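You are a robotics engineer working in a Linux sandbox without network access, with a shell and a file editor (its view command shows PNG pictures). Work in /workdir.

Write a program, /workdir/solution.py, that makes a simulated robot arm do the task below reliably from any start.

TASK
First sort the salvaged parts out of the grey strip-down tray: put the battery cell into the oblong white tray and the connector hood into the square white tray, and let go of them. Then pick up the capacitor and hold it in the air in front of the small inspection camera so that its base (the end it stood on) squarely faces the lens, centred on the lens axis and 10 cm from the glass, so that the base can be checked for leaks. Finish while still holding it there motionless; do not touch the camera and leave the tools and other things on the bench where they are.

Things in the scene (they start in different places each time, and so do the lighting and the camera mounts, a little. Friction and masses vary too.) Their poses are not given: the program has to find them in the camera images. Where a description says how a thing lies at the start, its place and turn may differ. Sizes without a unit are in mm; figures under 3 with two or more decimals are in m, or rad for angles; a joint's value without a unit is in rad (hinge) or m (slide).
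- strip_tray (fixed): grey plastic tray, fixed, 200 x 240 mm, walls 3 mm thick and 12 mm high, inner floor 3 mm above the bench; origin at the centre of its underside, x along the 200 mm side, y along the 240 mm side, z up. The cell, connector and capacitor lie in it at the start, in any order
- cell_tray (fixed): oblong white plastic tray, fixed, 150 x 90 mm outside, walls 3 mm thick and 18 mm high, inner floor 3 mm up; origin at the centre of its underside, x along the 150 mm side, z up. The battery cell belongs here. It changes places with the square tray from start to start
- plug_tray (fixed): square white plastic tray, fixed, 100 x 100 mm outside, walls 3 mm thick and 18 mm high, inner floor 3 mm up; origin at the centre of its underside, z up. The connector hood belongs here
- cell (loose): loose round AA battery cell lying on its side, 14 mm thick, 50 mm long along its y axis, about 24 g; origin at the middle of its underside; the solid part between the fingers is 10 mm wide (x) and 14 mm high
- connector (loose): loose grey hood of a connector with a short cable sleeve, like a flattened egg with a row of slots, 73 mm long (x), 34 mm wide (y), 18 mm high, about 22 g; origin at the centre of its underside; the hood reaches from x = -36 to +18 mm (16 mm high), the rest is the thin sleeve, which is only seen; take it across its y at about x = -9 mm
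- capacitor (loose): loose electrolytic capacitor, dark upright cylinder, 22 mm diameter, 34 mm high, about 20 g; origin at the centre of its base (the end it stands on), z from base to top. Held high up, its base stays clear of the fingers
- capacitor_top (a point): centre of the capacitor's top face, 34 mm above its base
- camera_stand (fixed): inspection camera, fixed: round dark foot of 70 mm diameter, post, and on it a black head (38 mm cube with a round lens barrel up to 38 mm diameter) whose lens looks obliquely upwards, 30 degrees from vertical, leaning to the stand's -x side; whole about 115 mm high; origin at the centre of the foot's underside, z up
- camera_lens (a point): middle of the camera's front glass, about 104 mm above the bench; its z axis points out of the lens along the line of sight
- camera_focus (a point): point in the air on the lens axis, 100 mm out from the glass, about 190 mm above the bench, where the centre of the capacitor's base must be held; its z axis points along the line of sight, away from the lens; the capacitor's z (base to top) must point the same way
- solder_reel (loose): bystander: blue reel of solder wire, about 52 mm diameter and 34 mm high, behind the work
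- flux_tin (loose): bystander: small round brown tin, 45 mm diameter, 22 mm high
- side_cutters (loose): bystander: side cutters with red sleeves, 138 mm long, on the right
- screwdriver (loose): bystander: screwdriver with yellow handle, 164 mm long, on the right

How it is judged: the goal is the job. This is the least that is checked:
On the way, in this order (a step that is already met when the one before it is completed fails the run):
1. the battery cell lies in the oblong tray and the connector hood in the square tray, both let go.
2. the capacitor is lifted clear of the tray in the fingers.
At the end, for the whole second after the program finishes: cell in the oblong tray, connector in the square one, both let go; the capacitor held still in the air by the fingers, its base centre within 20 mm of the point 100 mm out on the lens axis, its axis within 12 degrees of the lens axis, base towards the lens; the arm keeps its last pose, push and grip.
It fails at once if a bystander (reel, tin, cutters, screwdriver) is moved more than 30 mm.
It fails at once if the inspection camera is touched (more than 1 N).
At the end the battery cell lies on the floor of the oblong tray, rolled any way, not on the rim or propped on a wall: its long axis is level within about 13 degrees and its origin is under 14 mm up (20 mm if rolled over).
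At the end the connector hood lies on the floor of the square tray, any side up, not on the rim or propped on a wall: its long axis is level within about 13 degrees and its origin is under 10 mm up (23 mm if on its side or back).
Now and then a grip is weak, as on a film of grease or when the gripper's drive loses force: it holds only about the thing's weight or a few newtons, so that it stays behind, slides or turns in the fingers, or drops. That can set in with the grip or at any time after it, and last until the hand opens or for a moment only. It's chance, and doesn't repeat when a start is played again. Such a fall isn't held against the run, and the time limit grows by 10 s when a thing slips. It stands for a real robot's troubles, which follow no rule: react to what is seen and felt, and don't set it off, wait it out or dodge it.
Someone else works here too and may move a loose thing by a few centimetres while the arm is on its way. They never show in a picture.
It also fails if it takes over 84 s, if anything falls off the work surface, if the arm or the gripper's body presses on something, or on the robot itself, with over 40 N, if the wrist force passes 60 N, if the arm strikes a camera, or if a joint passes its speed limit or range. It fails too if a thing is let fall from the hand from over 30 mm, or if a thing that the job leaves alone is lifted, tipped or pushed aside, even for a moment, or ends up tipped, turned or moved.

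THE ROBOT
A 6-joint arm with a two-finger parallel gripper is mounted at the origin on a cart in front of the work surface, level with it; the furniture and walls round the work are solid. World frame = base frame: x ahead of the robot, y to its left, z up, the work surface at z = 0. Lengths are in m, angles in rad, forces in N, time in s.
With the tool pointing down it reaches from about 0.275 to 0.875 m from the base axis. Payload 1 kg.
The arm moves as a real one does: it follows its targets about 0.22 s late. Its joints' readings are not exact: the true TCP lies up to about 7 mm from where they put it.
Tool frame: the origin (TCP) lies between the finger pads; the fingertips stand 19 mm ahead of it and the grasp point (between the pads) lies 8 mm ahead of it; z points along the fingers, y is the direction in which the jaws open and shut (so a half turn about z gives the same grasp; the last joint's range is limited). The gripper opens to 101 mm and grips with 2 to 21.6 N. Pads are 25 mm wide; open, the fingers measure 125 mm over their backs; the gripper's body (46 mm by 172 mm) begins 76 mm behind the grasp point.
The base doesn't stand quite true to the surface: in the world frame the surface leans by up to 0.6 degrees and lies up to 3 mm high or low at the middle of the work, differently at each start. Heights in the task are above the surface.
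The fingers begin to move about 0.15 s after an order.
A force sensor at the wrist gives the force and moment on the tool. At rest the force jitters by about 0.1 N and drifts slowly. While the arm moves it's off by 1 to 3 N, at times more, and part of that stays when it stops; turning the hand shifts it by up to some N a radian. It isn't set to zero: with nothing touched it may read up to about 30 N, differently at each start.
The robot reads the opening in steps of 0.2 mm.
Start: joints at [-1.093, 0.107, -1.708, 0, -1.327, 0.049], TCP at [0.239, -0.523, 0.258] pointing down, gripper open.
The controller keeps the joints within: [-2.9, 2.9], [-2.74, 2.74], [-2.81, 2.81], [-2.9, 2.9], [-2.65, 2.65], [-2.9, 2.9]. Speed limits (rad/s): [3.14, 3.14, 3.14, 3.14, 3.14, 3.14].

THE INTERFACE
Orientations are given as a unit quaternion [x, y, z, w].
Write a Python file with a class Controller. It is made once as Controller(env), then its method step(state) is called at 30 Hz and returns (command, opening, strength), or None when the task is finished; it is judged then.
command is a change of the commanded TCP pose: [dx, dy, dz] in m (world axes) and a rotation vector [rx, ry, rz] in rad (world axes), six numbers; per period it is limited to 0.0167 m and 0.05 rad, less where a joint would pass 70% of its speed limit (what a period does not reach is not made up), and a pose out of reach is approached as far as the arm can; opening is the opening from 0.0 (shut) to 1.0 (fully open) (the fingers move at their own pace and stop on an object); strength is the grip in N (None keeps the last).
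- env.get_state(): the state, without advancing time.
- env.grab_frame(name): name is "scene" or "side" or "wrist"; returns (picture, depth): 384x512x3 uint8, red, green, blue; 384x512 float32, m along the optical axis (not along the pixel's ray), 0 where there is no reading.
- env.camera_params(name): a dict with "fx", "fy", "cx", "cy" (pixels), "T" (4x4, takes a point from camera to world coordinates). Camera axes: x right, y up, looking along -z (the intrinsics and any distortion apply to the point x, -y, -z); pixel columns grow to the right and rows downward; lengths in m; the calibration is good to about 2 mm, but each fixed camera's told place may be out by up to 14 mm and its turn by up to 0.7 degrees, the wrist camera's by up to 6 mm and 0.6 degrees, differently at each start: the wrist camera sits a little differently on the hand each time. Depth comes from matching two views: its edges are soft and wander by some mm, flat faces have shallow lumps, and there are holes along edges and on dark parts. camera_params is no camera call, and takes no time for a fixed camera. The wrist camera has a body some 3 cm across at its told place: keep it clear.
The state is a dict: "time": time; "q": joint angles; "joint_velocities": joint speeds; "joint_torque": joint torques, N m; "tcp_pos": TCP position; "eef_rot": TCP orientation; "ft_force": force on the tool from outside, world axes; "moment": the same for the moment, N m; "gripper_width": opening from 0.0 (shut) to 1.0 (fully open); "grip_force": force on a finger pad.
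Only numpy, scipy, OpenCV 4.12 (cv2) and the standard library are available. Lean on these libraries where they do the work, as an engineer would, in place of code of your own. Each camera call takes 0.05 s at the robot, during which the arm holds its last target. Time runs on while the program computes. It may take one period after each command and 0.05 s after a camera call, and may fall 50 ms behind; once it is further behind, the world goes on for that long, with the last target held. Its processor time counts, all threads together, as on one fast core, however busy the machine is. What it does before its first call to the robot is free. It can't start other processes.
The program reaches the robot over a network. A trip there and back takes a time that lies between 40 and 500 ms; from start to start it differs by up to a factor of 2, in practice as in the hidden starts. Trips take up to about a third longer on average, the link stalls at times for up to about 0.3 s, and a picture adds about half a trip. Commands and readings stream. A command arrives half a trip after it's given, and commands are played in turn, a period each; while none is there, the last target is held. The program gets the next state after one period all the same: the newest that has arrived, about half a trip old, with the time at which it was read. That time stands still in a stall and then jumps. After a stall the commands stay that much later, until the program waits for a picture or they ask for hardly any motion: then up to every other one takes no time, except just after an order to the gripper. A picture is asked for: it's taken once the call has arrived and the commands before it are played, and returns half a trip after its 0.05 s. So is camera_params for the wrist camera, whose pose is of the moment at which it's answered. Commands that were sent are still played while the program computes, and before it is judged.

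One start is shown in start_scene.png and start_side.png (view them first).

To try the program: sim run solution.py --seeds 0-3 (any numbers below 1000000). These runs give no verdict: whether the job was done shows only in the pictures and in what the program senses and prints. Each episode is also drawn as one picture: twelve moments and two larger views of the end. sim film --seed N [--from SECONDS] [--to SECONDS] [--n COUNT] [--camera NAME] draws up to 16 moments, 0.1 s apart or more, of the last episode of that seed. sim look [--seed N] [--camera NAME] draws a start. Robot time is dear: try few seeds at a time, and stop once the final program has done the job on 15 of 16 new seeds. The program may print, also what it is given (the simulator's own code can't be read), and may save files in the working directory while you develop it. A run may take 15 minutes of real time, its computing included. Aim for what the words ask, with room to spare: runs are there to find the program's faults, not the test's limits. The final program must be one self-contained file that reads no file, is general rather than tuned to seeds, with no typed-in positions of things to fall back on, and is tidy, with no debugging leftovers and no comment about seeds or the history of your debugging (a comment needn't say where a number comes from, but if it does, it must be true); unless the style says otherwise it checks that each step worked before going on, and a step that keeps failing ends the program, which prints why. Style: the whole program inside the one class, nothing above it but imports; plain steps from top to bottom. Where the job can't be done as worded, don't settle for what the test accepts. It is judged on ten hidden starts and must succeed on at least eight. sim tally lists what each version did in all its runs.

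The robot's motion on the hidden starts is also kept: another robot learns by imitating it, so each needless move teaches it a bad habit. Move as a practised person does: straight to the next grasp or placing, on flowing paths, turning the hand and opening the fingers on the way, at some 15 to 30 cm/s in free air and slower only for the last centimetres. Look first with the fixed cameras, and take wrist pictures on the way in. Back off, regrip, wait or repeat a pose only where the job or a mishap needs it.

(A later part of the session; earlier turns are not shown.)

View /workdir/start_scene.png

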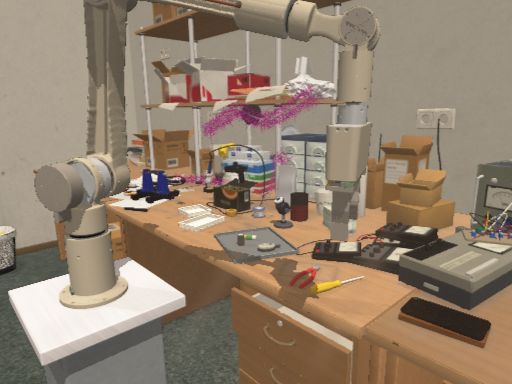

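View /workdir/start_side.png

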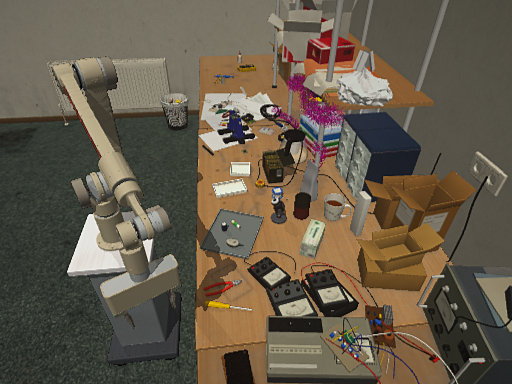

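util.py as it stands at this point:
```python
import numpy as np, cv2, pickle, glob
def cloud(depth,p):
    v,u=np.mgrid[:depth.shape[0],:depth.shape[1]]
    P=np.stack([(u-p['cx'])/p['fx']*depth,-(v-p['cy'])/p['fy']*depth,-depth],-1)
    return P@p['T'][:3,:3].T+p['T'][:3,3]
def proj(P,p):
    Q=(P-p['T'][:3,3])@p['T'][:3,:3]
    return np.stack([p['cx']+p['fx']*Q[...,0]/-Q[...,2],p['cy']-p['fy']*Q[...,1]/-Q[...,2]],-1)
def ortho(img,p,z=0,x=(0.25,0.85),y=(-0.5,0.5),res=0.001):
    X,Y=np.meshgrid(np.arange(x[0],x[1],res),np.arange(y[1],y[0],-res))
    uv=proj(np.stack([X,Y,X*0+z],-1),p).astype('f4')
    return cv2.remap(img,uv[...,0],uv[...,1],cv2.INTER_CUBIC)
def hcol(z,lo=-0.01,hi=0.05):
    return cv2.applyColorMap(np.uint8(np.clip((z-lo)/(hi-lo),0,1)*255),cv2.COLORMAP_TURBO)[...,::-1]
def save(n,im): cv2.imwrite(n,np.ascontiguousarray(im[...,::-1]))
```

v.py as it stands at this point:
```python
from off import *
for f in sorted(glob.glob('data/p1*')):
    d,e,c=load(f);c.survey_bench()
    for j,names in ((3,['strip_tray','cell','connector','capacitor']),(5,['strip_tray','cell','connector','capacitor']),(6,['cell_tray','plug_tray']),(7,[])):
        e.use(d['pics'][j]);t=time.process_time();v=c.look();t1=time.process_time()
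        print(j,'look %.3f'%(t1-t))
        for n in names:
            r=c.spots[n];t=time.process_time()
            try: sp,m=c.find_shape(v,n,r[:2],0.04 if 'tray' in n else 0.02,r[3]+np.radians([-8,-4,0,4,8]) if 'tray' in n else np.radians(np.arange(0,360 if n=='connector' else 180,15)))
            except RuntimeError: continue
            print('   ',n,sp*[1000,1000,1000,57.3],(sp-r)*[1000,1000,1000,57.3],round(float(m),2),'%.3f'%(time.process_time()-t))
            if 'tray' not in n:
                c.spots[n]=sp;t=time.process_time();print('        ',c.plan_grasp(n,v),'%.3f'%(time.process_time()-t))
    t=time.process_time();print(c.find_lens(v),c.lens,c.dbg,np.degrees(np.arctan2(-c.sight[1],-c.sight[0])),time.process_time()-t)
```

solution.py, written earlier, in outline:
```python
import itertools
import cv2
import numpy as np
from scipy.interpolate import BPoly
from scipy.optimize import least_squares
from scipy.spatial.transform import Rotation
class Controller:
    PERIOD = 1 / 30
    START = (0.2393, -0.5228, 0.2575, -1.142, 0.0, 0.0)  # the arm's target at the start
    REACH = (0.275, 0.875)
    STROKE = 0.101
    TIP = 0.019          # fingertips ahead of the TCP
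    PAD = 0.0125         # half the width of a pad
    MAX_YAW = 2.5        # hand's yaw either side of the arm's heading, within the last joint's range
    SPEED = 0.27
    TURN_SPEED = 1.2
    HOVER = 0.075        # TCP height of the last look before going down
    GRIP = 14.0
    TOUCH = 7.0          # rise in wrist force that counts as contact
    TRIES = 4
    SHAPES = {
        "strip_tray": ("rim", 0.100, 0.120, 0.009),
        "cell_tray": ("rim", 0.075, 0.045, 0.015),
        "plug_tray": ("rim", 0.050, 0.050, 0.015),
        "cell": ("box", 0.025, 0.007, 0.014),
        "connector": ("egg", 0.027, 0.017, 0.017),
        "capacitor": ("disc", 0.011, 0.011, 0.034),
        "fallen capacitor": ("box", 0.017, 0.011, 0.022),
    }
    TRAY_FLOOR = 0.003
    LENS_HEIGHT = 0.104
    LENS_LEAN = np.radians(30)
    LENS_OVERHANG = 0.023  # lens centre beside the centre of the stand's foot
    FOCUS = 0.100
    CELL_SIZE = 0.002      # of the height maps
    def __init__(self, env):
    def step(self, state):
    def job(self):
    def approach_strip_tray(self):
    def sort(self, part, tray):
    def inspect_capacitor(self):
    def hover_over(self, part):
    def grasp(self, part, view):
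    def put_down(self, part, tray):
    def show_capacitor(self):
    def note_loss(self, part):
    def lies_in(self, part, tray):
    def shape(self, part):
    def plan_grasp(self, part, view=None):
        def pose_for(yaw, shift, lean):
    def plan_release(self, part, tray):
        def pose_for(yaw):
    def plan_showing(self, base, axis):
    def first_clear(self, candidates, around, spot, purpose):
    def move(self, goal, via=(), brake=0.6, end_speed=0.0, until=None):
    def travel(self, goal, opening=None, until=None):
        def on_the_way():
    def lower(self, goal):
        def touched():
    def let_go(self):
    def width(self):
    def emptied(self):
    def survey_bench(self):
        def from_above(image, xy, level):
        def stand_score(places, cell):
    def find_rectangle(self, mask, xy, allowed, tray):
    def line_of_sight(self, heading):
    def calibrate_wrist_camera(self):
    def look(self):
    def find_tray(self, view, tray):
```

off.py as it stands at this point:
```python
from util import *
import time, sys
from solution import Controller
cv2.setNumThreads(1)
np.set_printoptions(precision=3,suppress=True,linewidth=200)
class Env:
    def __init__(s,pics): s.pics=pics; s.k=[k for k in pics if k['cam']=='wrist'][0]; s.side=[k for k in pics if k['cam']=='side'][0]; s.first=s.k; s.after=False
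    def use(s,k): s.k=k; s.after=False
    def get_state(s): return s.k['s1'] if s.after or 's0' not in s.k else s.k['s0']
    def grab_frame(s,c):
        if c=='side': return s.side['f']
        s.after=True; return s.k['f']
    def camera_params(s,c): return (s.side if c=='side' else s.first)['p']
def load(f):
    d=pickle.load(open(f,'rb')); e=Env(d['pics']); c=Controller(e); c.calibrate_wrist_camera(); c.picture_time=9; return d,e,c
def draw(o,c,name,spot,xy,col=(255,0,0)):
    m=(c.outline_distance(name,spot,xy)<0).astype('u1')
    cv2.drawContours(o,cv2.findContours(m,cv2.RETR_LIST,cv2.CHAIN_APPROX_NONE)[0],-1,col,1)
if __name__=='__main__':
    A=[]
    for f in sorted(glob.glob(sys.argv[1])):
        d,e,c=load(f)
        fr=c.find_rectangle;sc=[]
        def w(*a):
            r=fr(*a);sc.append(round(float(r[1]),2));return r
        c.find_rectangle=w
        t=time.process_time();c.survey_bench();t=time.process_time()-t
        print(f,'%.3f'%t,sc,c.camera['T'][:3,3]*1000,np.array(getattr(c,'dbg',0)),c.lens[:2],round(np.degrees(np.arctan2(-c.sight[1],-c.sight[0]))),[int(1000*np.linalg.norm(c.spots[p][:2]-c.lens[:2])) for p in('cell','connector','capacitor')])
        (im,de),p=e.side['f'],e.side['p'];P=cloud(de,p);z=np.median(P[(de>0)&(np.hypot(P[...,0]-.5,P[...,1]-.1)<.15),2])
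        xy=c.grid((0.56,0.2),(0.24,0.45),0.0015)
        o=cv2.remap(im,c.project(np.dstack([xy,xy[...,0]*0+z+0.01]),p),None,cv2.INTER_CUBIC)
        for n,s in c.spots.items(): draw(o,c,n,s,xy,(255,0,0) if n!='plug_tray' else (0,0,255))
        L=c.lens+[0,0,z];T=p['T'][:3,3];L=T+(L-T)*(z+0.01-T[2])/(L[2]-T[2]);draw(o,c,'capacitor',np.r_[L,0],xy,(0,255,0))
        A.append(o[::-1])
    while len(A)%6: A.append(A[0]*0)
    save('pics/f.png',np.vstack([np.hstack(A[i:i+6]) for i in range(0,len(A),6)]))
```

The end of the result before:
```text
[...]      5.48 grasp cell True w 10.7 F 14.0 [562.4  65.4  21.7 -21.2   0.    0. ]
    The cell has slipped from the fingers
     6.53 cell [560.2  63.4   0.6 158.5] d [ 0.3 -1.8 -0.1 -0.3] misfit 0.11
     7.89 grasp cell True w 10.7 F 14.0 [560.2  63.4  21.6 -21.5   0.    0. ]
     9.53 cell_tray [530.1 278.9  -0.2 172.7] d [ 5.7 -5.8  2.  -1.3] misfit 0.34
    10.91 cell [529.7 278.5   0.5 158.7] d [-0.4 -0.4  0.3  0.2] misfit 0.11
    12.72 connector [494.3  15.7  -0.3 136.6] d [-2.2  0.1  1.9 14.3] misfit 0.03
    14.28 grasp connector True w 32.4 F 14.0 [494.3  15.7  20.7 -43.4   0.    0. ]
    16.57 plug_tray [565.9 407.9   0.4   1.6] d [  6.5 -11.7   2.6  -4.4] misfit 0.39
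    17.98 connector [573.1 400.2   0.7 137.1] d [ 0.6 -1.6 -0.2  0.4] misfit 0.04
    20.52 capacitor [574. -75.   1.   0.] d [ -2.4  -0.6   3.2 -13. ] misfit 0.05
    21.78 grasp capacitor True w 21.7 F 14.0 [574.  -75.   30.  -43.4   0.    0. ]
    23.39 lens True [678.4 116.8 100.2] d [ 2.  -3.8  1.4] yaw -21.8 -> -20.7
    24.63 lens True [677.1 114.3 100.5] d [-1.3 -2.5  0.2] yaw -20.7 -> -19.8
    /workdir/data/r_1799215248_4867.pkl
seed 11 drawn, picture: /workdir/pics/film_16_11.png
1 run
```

```bash
cd /workdir; cat > show.py <<'E'
from util import *
import sys
from scipy.spatial.transform import Rotation as R
np.set_printoptions(precision=1,suppress=True,linewidth=220)
f=sys.argv[1] if len(sys.argv)>1 and sys.argv[1]!='-' else sorted(glob.glob('data/r_*'))[-1]
d=pickle.load(open(f,'rb'))
A=[]
for k in d['pics'][2:]:
    im=k['f'][0].copy();cv2.putText(im,'%.1f %s'%(k['s1']['time'],k['cam']),(5,20),0,0.7,(255,0,0),2);A.append(im)
while len(A)%4: A.append(A[0]*0)
save('pics/f.png',np.vstack([np.hstack(A[i:i+4]) for i in range(0,len(A),4)]))
L=d['log'];t=np.array([l[0]['time'] for l in L]);P=np.array([l[0]['tcp_pos'] for l in L]);F=np.array([l[0]['ft_force'] for l in L])
W=np.array([l[0]['gripper_width'] for l in L])*101;G=np.array([l[0]['grip_force'] for l in L]);Q=np.array([l[0]['q'] for l in L])
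k=np.r_[True,np.diff(t)>1e-6];v=np.linalg.norm(np.diff(P[k],axis=0),axis=1)/np.diff(t[k])
im=np.full((900,1900,3),255,'u1');sx=1850/t[-1]
def pl(t,y,y0,sc,c): cv2.polylines(im,[np.c_[t*sx+20,y0-y*sc].astype('i4')],False,c,1,cv2.LINE_AA);cv2.line(im,(0,y0),(1900,y0),(200,200,200))
pl(t[k][1:],v,220,600,(255,0,0));pl(t,P[:,2],450,800,(0,0,255));pl(t,W,650,1.8,(0,150,0));pl(t,G,650,5,(200,0,200));pl(t,F[:,2]-F[0,2],780,8,(0,0,0))
for s in range(int(t[-1])+1): cv2.putText(im,str(s),(int(s*sx+20),890),0,0.5,(0,0,0))
for p in d['pics']: x=int(p['s1']['time']*sx+20);cv2.line(im,(x,0),(x,30),(0,0,0))
save('pics/t.png',im)
print('q range',Q.min(0),Q.max(0),'path %.2f'%np.linalg.norm(np.diff(P,axis=0),axis=1).sum())
if len(sys.argv)>3:
    for s,p,o in L:
        if float(sys.argv[2])<s['time']<float(sys.argv[3]): print('%.2f'%s['time'],s['tcp_pos']*1000,p[:3]*1000,s['ft_force'],'w %.1f o %.1f g %.1f'%(s['gripper_width']*101,o*101,s['grip_force']))
E
python3 show.py - 4.8 6.6
```

View /workdir/pics/f.png

View /workdir/pics/t.png

View /workdir/pics/film_16_11.png

```text
q range [-1.1 -0.2 -2.1 -0.5 -1.3  0. ] [ 0.7  0.6 -1.5  0.  -0.8  1.5] path 3.11
4.82 [562.2  65.1  37.8] [562.4  65.4  23.7] [-6.2  5.2 -6. ] w 33.9 o 34.0 g 0.0
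4.85 [562.2  65.1  35.7] [562.4  65.4  23. ] [-5.8  5.2 -5.7] w 33.9 o 34.0 g 0.0
4.88 [562.1  65.2  33.8] [562.4  65.4  22.4] [-5.7  5.2 -5.7] w 33.9 o 34.0 g 0.0
4.92 [562.2  65.2  32.1] [562.4  65.4  22.1] [-6.1  5.2 -6.1] w 33.9 o 34.0 g 0.0
4.95 [562.2  65.2  30.5] [562.4  65.4  21.7] [-5.5  4.8 -6.2] w 33.9 o 34.0 g 0.0
4.98 [562.2  65.2  29. ] [562.4  65.4  21.7] [-5.9  4.5 -5.8] w 33.9 o 0.0 g 0.0
5.02 [562.2  65.2  27.7] [562.4  65.4  21.7] [-6.   4.4 -5.9] w 33.9 o 0.0 g 0.0
5.05 [562.2  65.2  26.6] [562.4  65.4  21.7] [-6.2  4.8 -5.8] w 33.9 o 0.0 g 0.0
5.08 [562.2  65.2  25.6] [562.4  65.4  21.7] [-6.6  4.8 -5.7] w 33.9 o 0.0 g 0.0
5.12 [562.2  65.2  24.8] [562.4  65.4  21.7] [-6.4  5.3 -5.5] w 33.9 o 0.0 g 0.0
5.15 [562.3  65.2  24.1] [562.4  65.4  21.7] [-6.1  5.4 -5.6] w 33.9 o 0.0 g 0.0
5.18 [562.3  65.2  23.5] [562.4  65.4  21.7] [-6.   5.3 -5.7] w 33.9 o 0.0 g 0.0
5.22 [562.3  65.2  23.1] [562.4  65.4  21.7] [-6.   5.2 -6. ] w 33.0 o 0.0 g 0.0
5.25 [562.3  65.2  22.8] [562.4  65.4  21.7] [-5.9  5.  -5.7] w 30.1 o 0.0 g 0.0
5.28 [562.4  65.2  22.6] [562.4  65.4  21.7] [-5.8  5.1 -5.6] w 26.1 o 0.0 g 0.0
5.32 [562.4  65.2  22.5] [562.4  65.4  21.7] [-6.1  5.2 -5.8] w 21.9 o 0.0 g 0.0
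5.35 [562.5  65.3  22.4] [562.4  65.4  21.7] [-6.   5.3 -5.7] w 17.3 o 0.0 g 0.0
5.38 [562.5  65.3  22.3] [562.4  65.4  21.7] [-6.   5.3 -5.6] w 12.6 o 0.0 g 0.1
5.42 [562.5  65.3  22.3] [562.4  65.4  21.7] [-6.1  5.1 -5.7] w 10.7 o 0.0 g 14.0
5.45 [562.5  65.3  22.3] [562.4  65.4  21.7] [-6.   5.2 -5.2] w 10.7 o 0.0 g 14.0
5.48 [562.5  65.3  22.3] [562.4  65.4  24. ] [-6.1  5.2 -5.2] w 10.7 o 0.0 g 14.0
5.52 [562.5  65.3  22.3] [562.4  65.4  26.9] [-6.2  5.1 -5.1] w 10.7 o 0.0 g 14.0
5.55 [562.5  65.3  22.3] [562.4  65.4  30.5] [-6.3  5.2 -5.1] w 10.7 o 0.0 g 14.0
5.58 [562.5  65.3  22.3] [562.4  65.4  34.8] [-6.3  5.1 -5. ] w 10.7 o 0.0 g 14.0
5.62 [562.6  65.3  22.3] [562.4  65.5  40. ] [-6.1  5.2 -5.3] w 10.9 o 0.0 g 4.4
5.65 [562.6  65.3  22.2] [562.4  65.6  45.9] [-5.9  5.2 -5.7] w 10.9 o 0.0 g 1.8
5.68 [562.3  65.2  22.2] [562.4  65.9  52.6] [-5.6  4.9 -6.5] w 10.9 o 0.0 g 1.4
5.72 [561.4  65.1  22.5] [562.3  66.4  60. ] [-6.3  4.6 -6.5] w 10.9 o 0.0 g 1.3
5.75 [560.4  64.9  23.6] [562.1  67.5  68.2] [-6.6  4.5 -6.5] w 10.9 o 0.0 g 1.3
5.78 [559.9  64.9  25.6] [561.7  69.5  76.9] [-6.8  4.4 -6.9] w 10.9 o 0.0 g 1.3
5.82 [559.9  64.9  28.6] [561.1  72.8  85.1] [-5.9  4.1 -6.9] w 10.9 o 0.0 g 1.3
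5.85 [559.8  64.9  32.4] [560.3  77.8  92.5] [-5.9  4.2 -6.3] w 10.9 o 0.0 g 1.3
5.88 [559.7  65.   37. ] [559.1  84.4  98.4] [-5.6  4.3 -6.5] w 6.9 o 0.0 g 0.0
5.92 [559.9  65.3  42.4] [559.2  82.8  97.4] [-5.4  5.6 -6.9] w 3.4 o 0.0 g 0.0
5.95 [560.2  65.8  48.5] [559.3  80.6  95.9] [-5.5  4.7 -6.6] w 1.7 o 0.0 g 0.0
5.98 [560.5  66.7  55.3] [559.4  78.   94.1] [-6.5  4.2 -6.6] w 0.8 o 34.0 g 0.0
6.02 [560.8  68.1  62.6] [559.5  74.9  91.6] [-6.1  3.8 -6.7] w 0.4 o 34.0 g 0.0
6.05 [561.   70.5  70. ] [559.6  71.7  88.5] [-6.1  3.6 -6.2] w 0.4 o 34.0 g 0.0
6.08 [561.5  73.5  76.9] [559.7  69.1  85.5] [-7.   6.  -4.6] w 0.4 o 34.0 g 0.0
6.12 [562.1  76.2  82.9] [559.8  67.3  82.7] [-5.8  5.9 -3.9] w 0.4 o 34.0 g 0.0
6.15 [562.7  77.7  87.3] [559.9  66.2  80.2] [-5.3  6.3 -3.7] w 0.4 o 34.0 g 0.0
6.18 [562.8  77.8  89.9] [559.9  65.6  78.1] [-5.9  6.  -4.3] w 0.4 o 34.0 g 0.0
6.22 [562.2  77.   90.7] [559.9  65.3  76.5] [-5.7  5.5 -4.4] w 1.5 o 34.0 g 0.0
6.25 [561.3  75.9  90.1] [559.9  65.3  75.5] [-6.1  5.1 -5.5] w 4.4 o 34.0 g 0.0
6.28 [560.5  74.7  88.7] [559.9  65.3  75. ] [-5.9  5.4 -5.8] w 8.2 o 34.0 g 0.0
6.32 [559.9  73.1  87.1] [559.9  65.3  75. ] [-6.1  5.2 -6.1] w 12.6 o 34.0 g 0.0
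6.35 [559.5  71.3  85.4] [559.9  65.3  75. ] [-6.2  4.2 -6.2] w 17.1 o 34.0 g 0.0
6.38 [559.6  69.8  83.6] [559.9  64.9  73. ] [-6.2  4.5 -6.1] w 21.9 o 34.0 g 0.0
6.56 [558.7  65.9  76.2] [560.   64.5  70.4] [-6.1  5.1 -5.9] w 33.5 o 34.0 g 0.0
6.59 [558.9  65.7  75.7] [560.1  64.1  66.9] [-6.   5.4 -5.8] w 33.9 o 34.0 g 0.0
```

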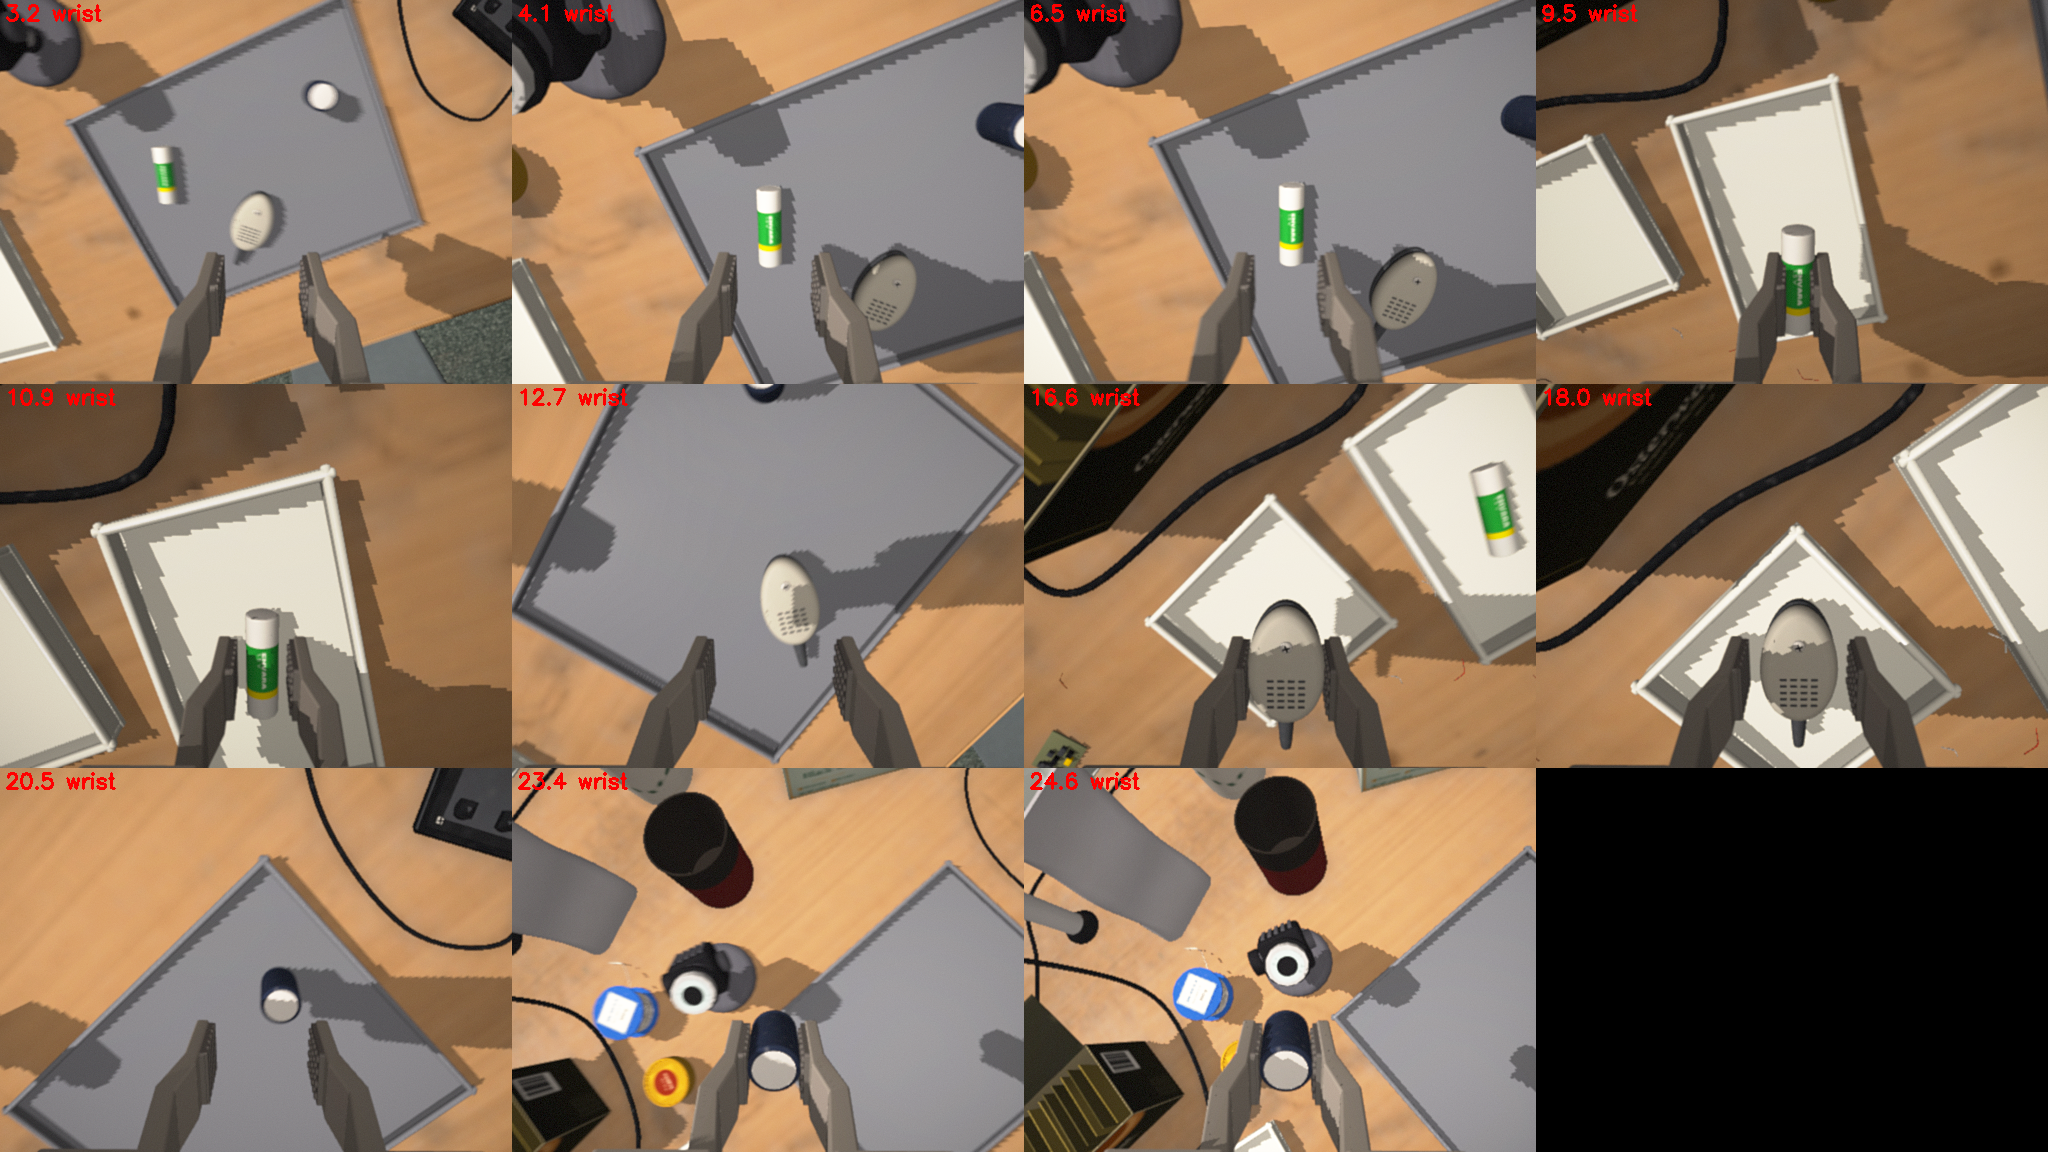

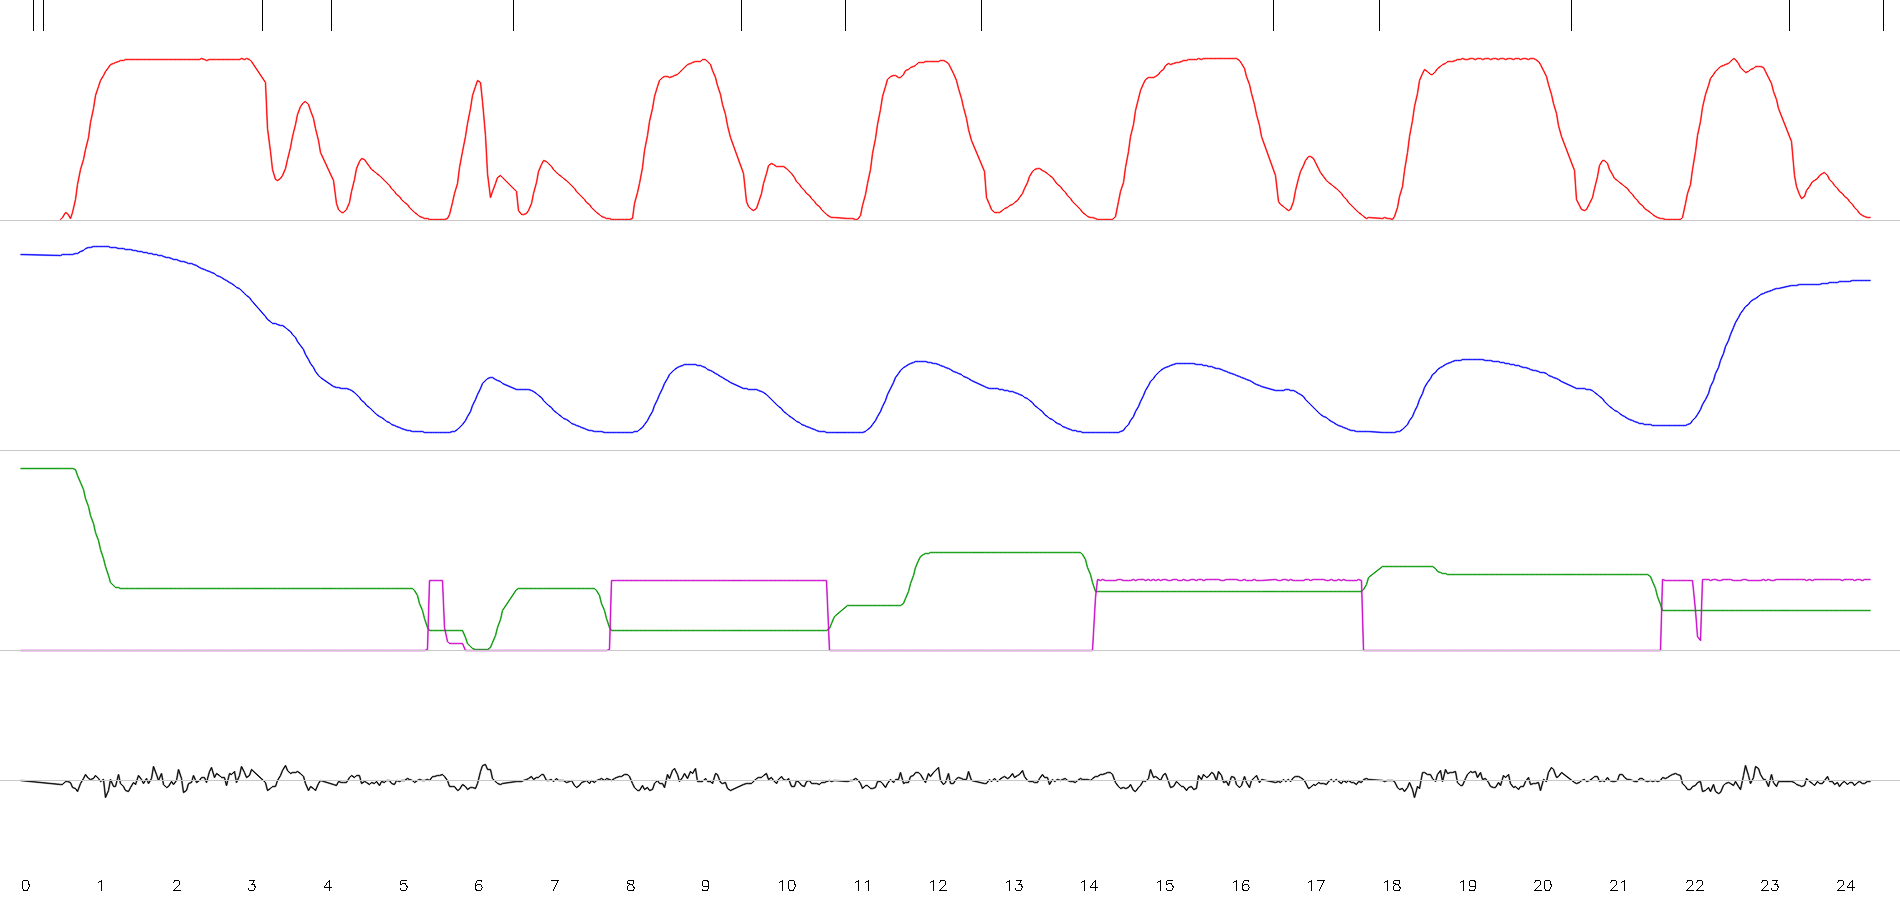

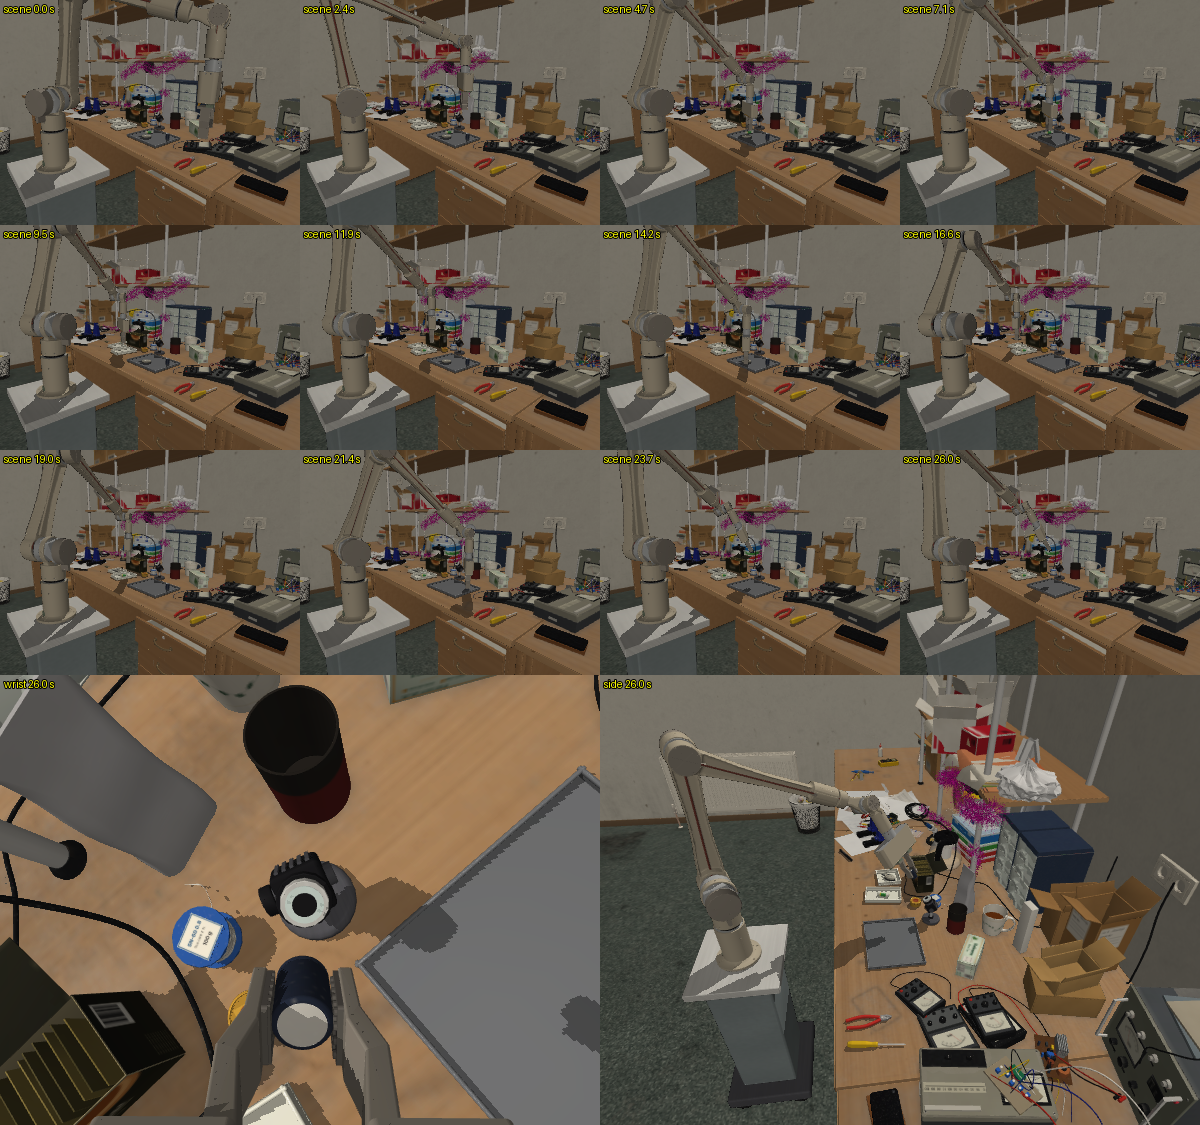

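```bash
cd /workdir; cat > v.py <<'E'
from off import *
from scipy.optimize import least_squares
d,e,c=load(sorted(glob.glob('data/r_*'))[-1]);A=[]
for k in d['pics'][-2:]:
    e.use(k);v=c.look();L=v['local'];de=k['f'][1]
    m=v['sound']&(abs(L[...,1])<0.007)&(abs(L[...,0])<0.045)&(abs(L[...,2]-0.01)<0.04)
    P=L[m];print(len(P))
    a=np.zeros((600,600,3),'u1');a[((P[:,2]+0.03)*7000).astype(int).clip(0,599),((P[:,0]+0.04)*7000).astype(int).clip(0,599)]=hcol(abs(P[:,1:2]),0,0.007)[:,0]
    def sdf(p,P):
        x,z=P[:,0]-p[0],P[:,2]-p[1];al=x*np.sin(p[2])+z*np.cos(p[2]);r=np.hypot(x*np.cos(p[2])-z*np.sin(p[2]),P[:,1])
        return np.maximum(r-0.011,abs(al)-0.017)
    r=least_squares(sdf,[0,0.012,0],args=(P[::3],),loss='soft_l1',f_scale=0.0005,x_scale=(1,1,50));print(r.x*[1000,1000,57.3],np.median(abs(r.fun))*1000,np.percentile(abs(r.fun),80)*1000)
    cv2.rectangle(a,(29*7,25*7),(51*7,59*7),(90,90,90))
    h=hcol(de,0.12,0.19).copy();h[de==0]=0;h[~v['sound']]//=2
    A.append(np.hstack([a]+[cv2.resize(x[215:365,190:340],None,fx=4,fy=4) for x in (h,v['colour'])]))
save('pics/f.png',np.vstack(A))
E
python3 v.py; python3 show.py - 21.9 22.4 | cut -c1-150; python3 v.py >/dev/null
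```

View /workdir/pics/f.png

```text
1969
[ 1.276 13.886  0.527] 0.34988367542799004 0.6733912484476637
1984
[ 1.288 13.876  0.259] 0.35729772511492763 0.6538535151244405
q range [-1.1 -0.2 -2.1 -0.5 -1.3  0. ] [ 0.7  0.6 -1.5  0.  -0.8  1.5] path 3.11
21.92 [574.1 -75.2  30.6] [574.  -75.   48.2] [-7.   5.1 -5. ] w 21.7 o 0.0 g 14.0
21.95 [574.1 -75.2  30.6] [574.  -75.   54.1] [-6.9  5.  -5.1] w 21.7 o 0.0 g 14.0
21.98 [574.  -75.2  30.6] [574.  -74.9  60.8] [-6.6  5.1 -6.1] w 21.7 o 0.0 g 14.0
22.02 [573.2 -75.1  30.9] [574.  -74.8  68.2] [-6.8  5.3 -6.5] w 21.7 o 0.0 g 14.0
22.05 [572.  -75.   31.8] [574.1 -74.7  76.5] [-6.7  5.4 -6.9] w 21.7 o 0.0 g 14.0
22.08 [571.2 -74.9  33.6] [574.1 -74.5  85.3] [-7.4  5.  -6.8] w 21.7 o 0.0 g 14.0
22.12 [571.1 -74.9  36.4] [574.2 -74.1  94.2] [-7.5  4.4 -6.4] w 21.7 o 0.0 g 14.0
22.15 [571.1 -74.9  40.2] [574.3 -73.6 103.1] [-6.8  4.6 -6.4] w 21.7 o 0.0 g 7.8
22.18 [571.2 -74.9  44.9] [574.4 -72.8 112. ] [-7.   4.3 -6. ] w 21.9 o 0.0 g 2.7
22.22 [571.5 -74.9  50.4] [574.6 -71.7 120.8] [-7.3  4.  -5.8] w 21.9 o 0.0 g 1.9
22.25 [571.9 -75.   56.7] [575.  -70.1 129.6] [-6.2  4.2 -7.1] w 21.7 o 0.0 g 14.1
22.28 [572.4 -75.   63.6] [575.4 -67.9 138.2] [-6.5  4.4 -7. ] w 21.7 o 0.0 g 14.0
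22.32 [572.8 -75.   71.1] [576.  -64.8 146.6] [-7.   5.4 -6.6] w 21.7 o 0.0 g 14.0
22.35 [573.3 -75.   78.9] [576.8 -60.7 154.5] [-7.   5.2 -7.1] w 21.7 o 0.0 g 14.0
22.38 [573.6 -74.7  87. ] [577.8 -55.5 161.6] [-6.7  4.8 -6.3] w 21.7 o 0.0 g 14.0
```

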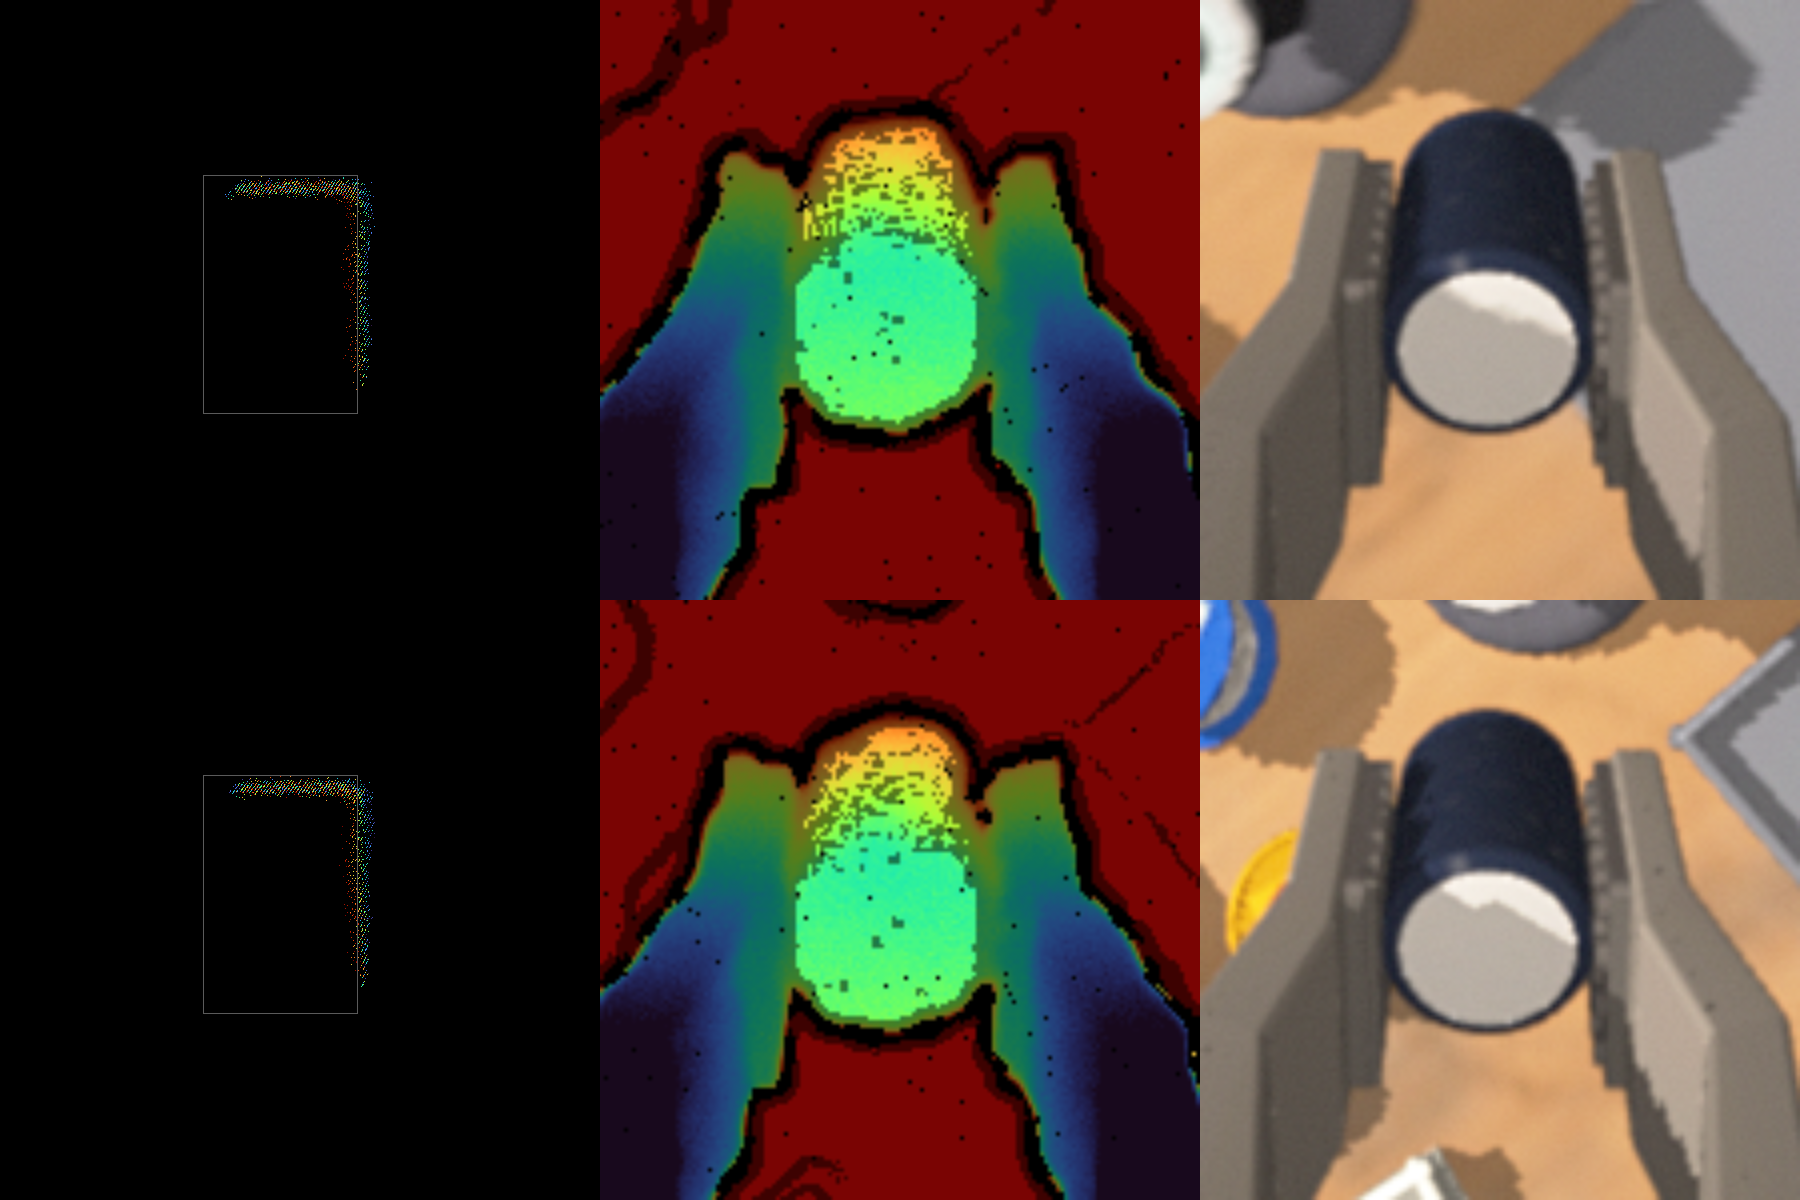

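```bash
cd /workdir; cat > kin.py <<'E'
from util import *
from scipy.spatial.transform import Rotation as R
from scipy.optimize import least_squares
np.set_printoptions(precision=3,suppress=True,linewidth=200)
def fk(q,p):
    q=np.atleast_2d(q);e=lambda a,x:R.from_euler(a,x)
    r1=e('z',q[:,0]);r2=r1*e('y',q[:,1]);r3=r2*e('y',-q[:,2]);r4=r3*e('z',q[:,3]);r5=r4*e('y',-q[:,4]);r6=r5*e('z',q[:,5])*e('z',np.pi)
    return r1.apply([p[0],p[1],p[2]])+r2.apply([p[3],0,p[4]])+r3.apply([p[5],0,p[6]])+r5.apply([p[7],0,p[8]]),r6
if __name__=='__main__':
    L=sum([pickle.load(open(f,'rb'))['log'] for f in glob.glob('data/p1*')+glob.glob('data/r_*')],[])[::5]
    Q=np.array([l[0]['q'] for l in L]);P=np.array([l[0]['tcp_pos'] for l in L]);O=R.from_quat([l[0]['eef_rot'] for l in L])
    r=least_squares(lambda p:(fk(Q,p)[0]-P).ravel(),[0,0,.3,0,.4,0,.4,0,.3]);print(r.x,abs(r.fun).max(),(fk(Q,r.x)[1].inv()*O).magnitude().max())
    np.save('kin.npy',r.x)
    from solution import Controller as C
    def ik(pose,q0):
        Rg=C.rotation(pose);s=least_squares(lambda q:np.r_[fk(q,r.x)[0][0]-pose[:3],0.3*(fk(q,r.x)[1][0]*Rg.inv()).as_rotvec()],q0);return s.x,s.cost<1e-8
    for x in (0.4,0.5,0.62):
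      for yaw in (0,0.5,1.57,2.7):
        for lean in (0.4,0.6):
            print(x,yaw,lean,*ik(np.array([x,0,0.025,yaw,lean*np.sin(yaw),-lean*np.cos(yaw)]),[0,0.2,-2,0,-1,-yaw]))
    for lean in (0.43,0.65): print('final',*ik(np.array([0.65,0.1,0.2,0,0,lean]),[0,0.2,-2,0,-1,0]))
E
python3 kin.py
```

```text
[-0.015 -0.028  0.276 -0.     0.41   0.     0.546 -0.016  0.294] 0.012652209381557228 7.790417410891047e-16
0.4 0 0.4 [ 0.094 -0.26  -2.606 -0.094 -0.399  0.173] True
0.4 0 0.6 [ 0.096 -0.326 -2.731 -0.372 -0.149  0.448] True
0.4 0.5 0.4 [-0.068 -0.206 -2.559  0.461 -0.491 -0.944] True
0.4 0.5 0.6 [-0.151 -0.235 -2.647  1.009 -0.416 -1.529] True
0.4 1.57 0.4 [-0.2    0.07  -2.286  0.495 -0.932 -2.098] True
0.4 1.57 0.6 [-0.317  0.167 -2.242  0.666 -1.051 -2.321] True
0.4 2.7 0.4 [-0.039  0.257 -2.059  0.164 -1.201 -2.828] True
0.4 2.7 0.6 [-0.077  0.402 -1.93   0.207 -1.382 -2.875] True
0.5 0 0.4 [ 0.07   0.022 -2.36  -0.077 -0.362  0.136] True
0.5 0 0.6 [ 0.064 -0.013 -2.478 -0.438 -0.085  0.49 ] True
0.5 0.5 0.4 [-0.051  0.058 -2.316  0.47  -0.467 -0.941] True
0.5 0.5 0.6 [-0.107  0.037 -2.405  1.069 -0.376 -1.559] True
0.5 1.57 0.4 [-0.162  0.276 -2.043  0.492 -0.951 -2.047] True
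0.5 1.57 0.6 [-0.258  0.353 -2.006  0.674 -1.066 -2.248] True
0.5 2.7 0.4 [-0.033  0.454 -1.794  0.163 -1.267 -2.811] True
0.5 2.7 0.6 [-0.065  0.59  -1.653  0.21  -1.467 -2.848] True
0.62 0 0.4 [ 0.054  0.28  -2.061 -0.054 -0.402  0.099] True
0.62 0 0.6 [ 0.053  0.247 -2.185 -0.264 -0.114  0.306] True
0.62 0.5 0.4 [-0.04   0.309 -2.017  0.426 -0.506 -0.883] True
0.62 0.5 0.6 [-0.082  0.286 -2.114  0.977 -0.384 -1.439] True
0.62 1.57 0.4 [-0.132  0.507 -1.726  0.471 -1.017 -1.975] True
0.62 1.57 0.6 [-0.211  0.57  -1.693  0.66  -1.12  -2.15 ] True
0.62 2.7 0.4 [-0.028  0.693 -1.436  0.16  -1.384 -2.787] True
0.62 2.7 0.6 [-0.056  0.833 -1.267  0.214 -1.606 -2.81 ] True
final [ 0.165  0.651 -1.156  0.07  -1.759  0.163] True
final [ 0.153  0.825 -0.948  0.102 -2.01   0.166] True
```

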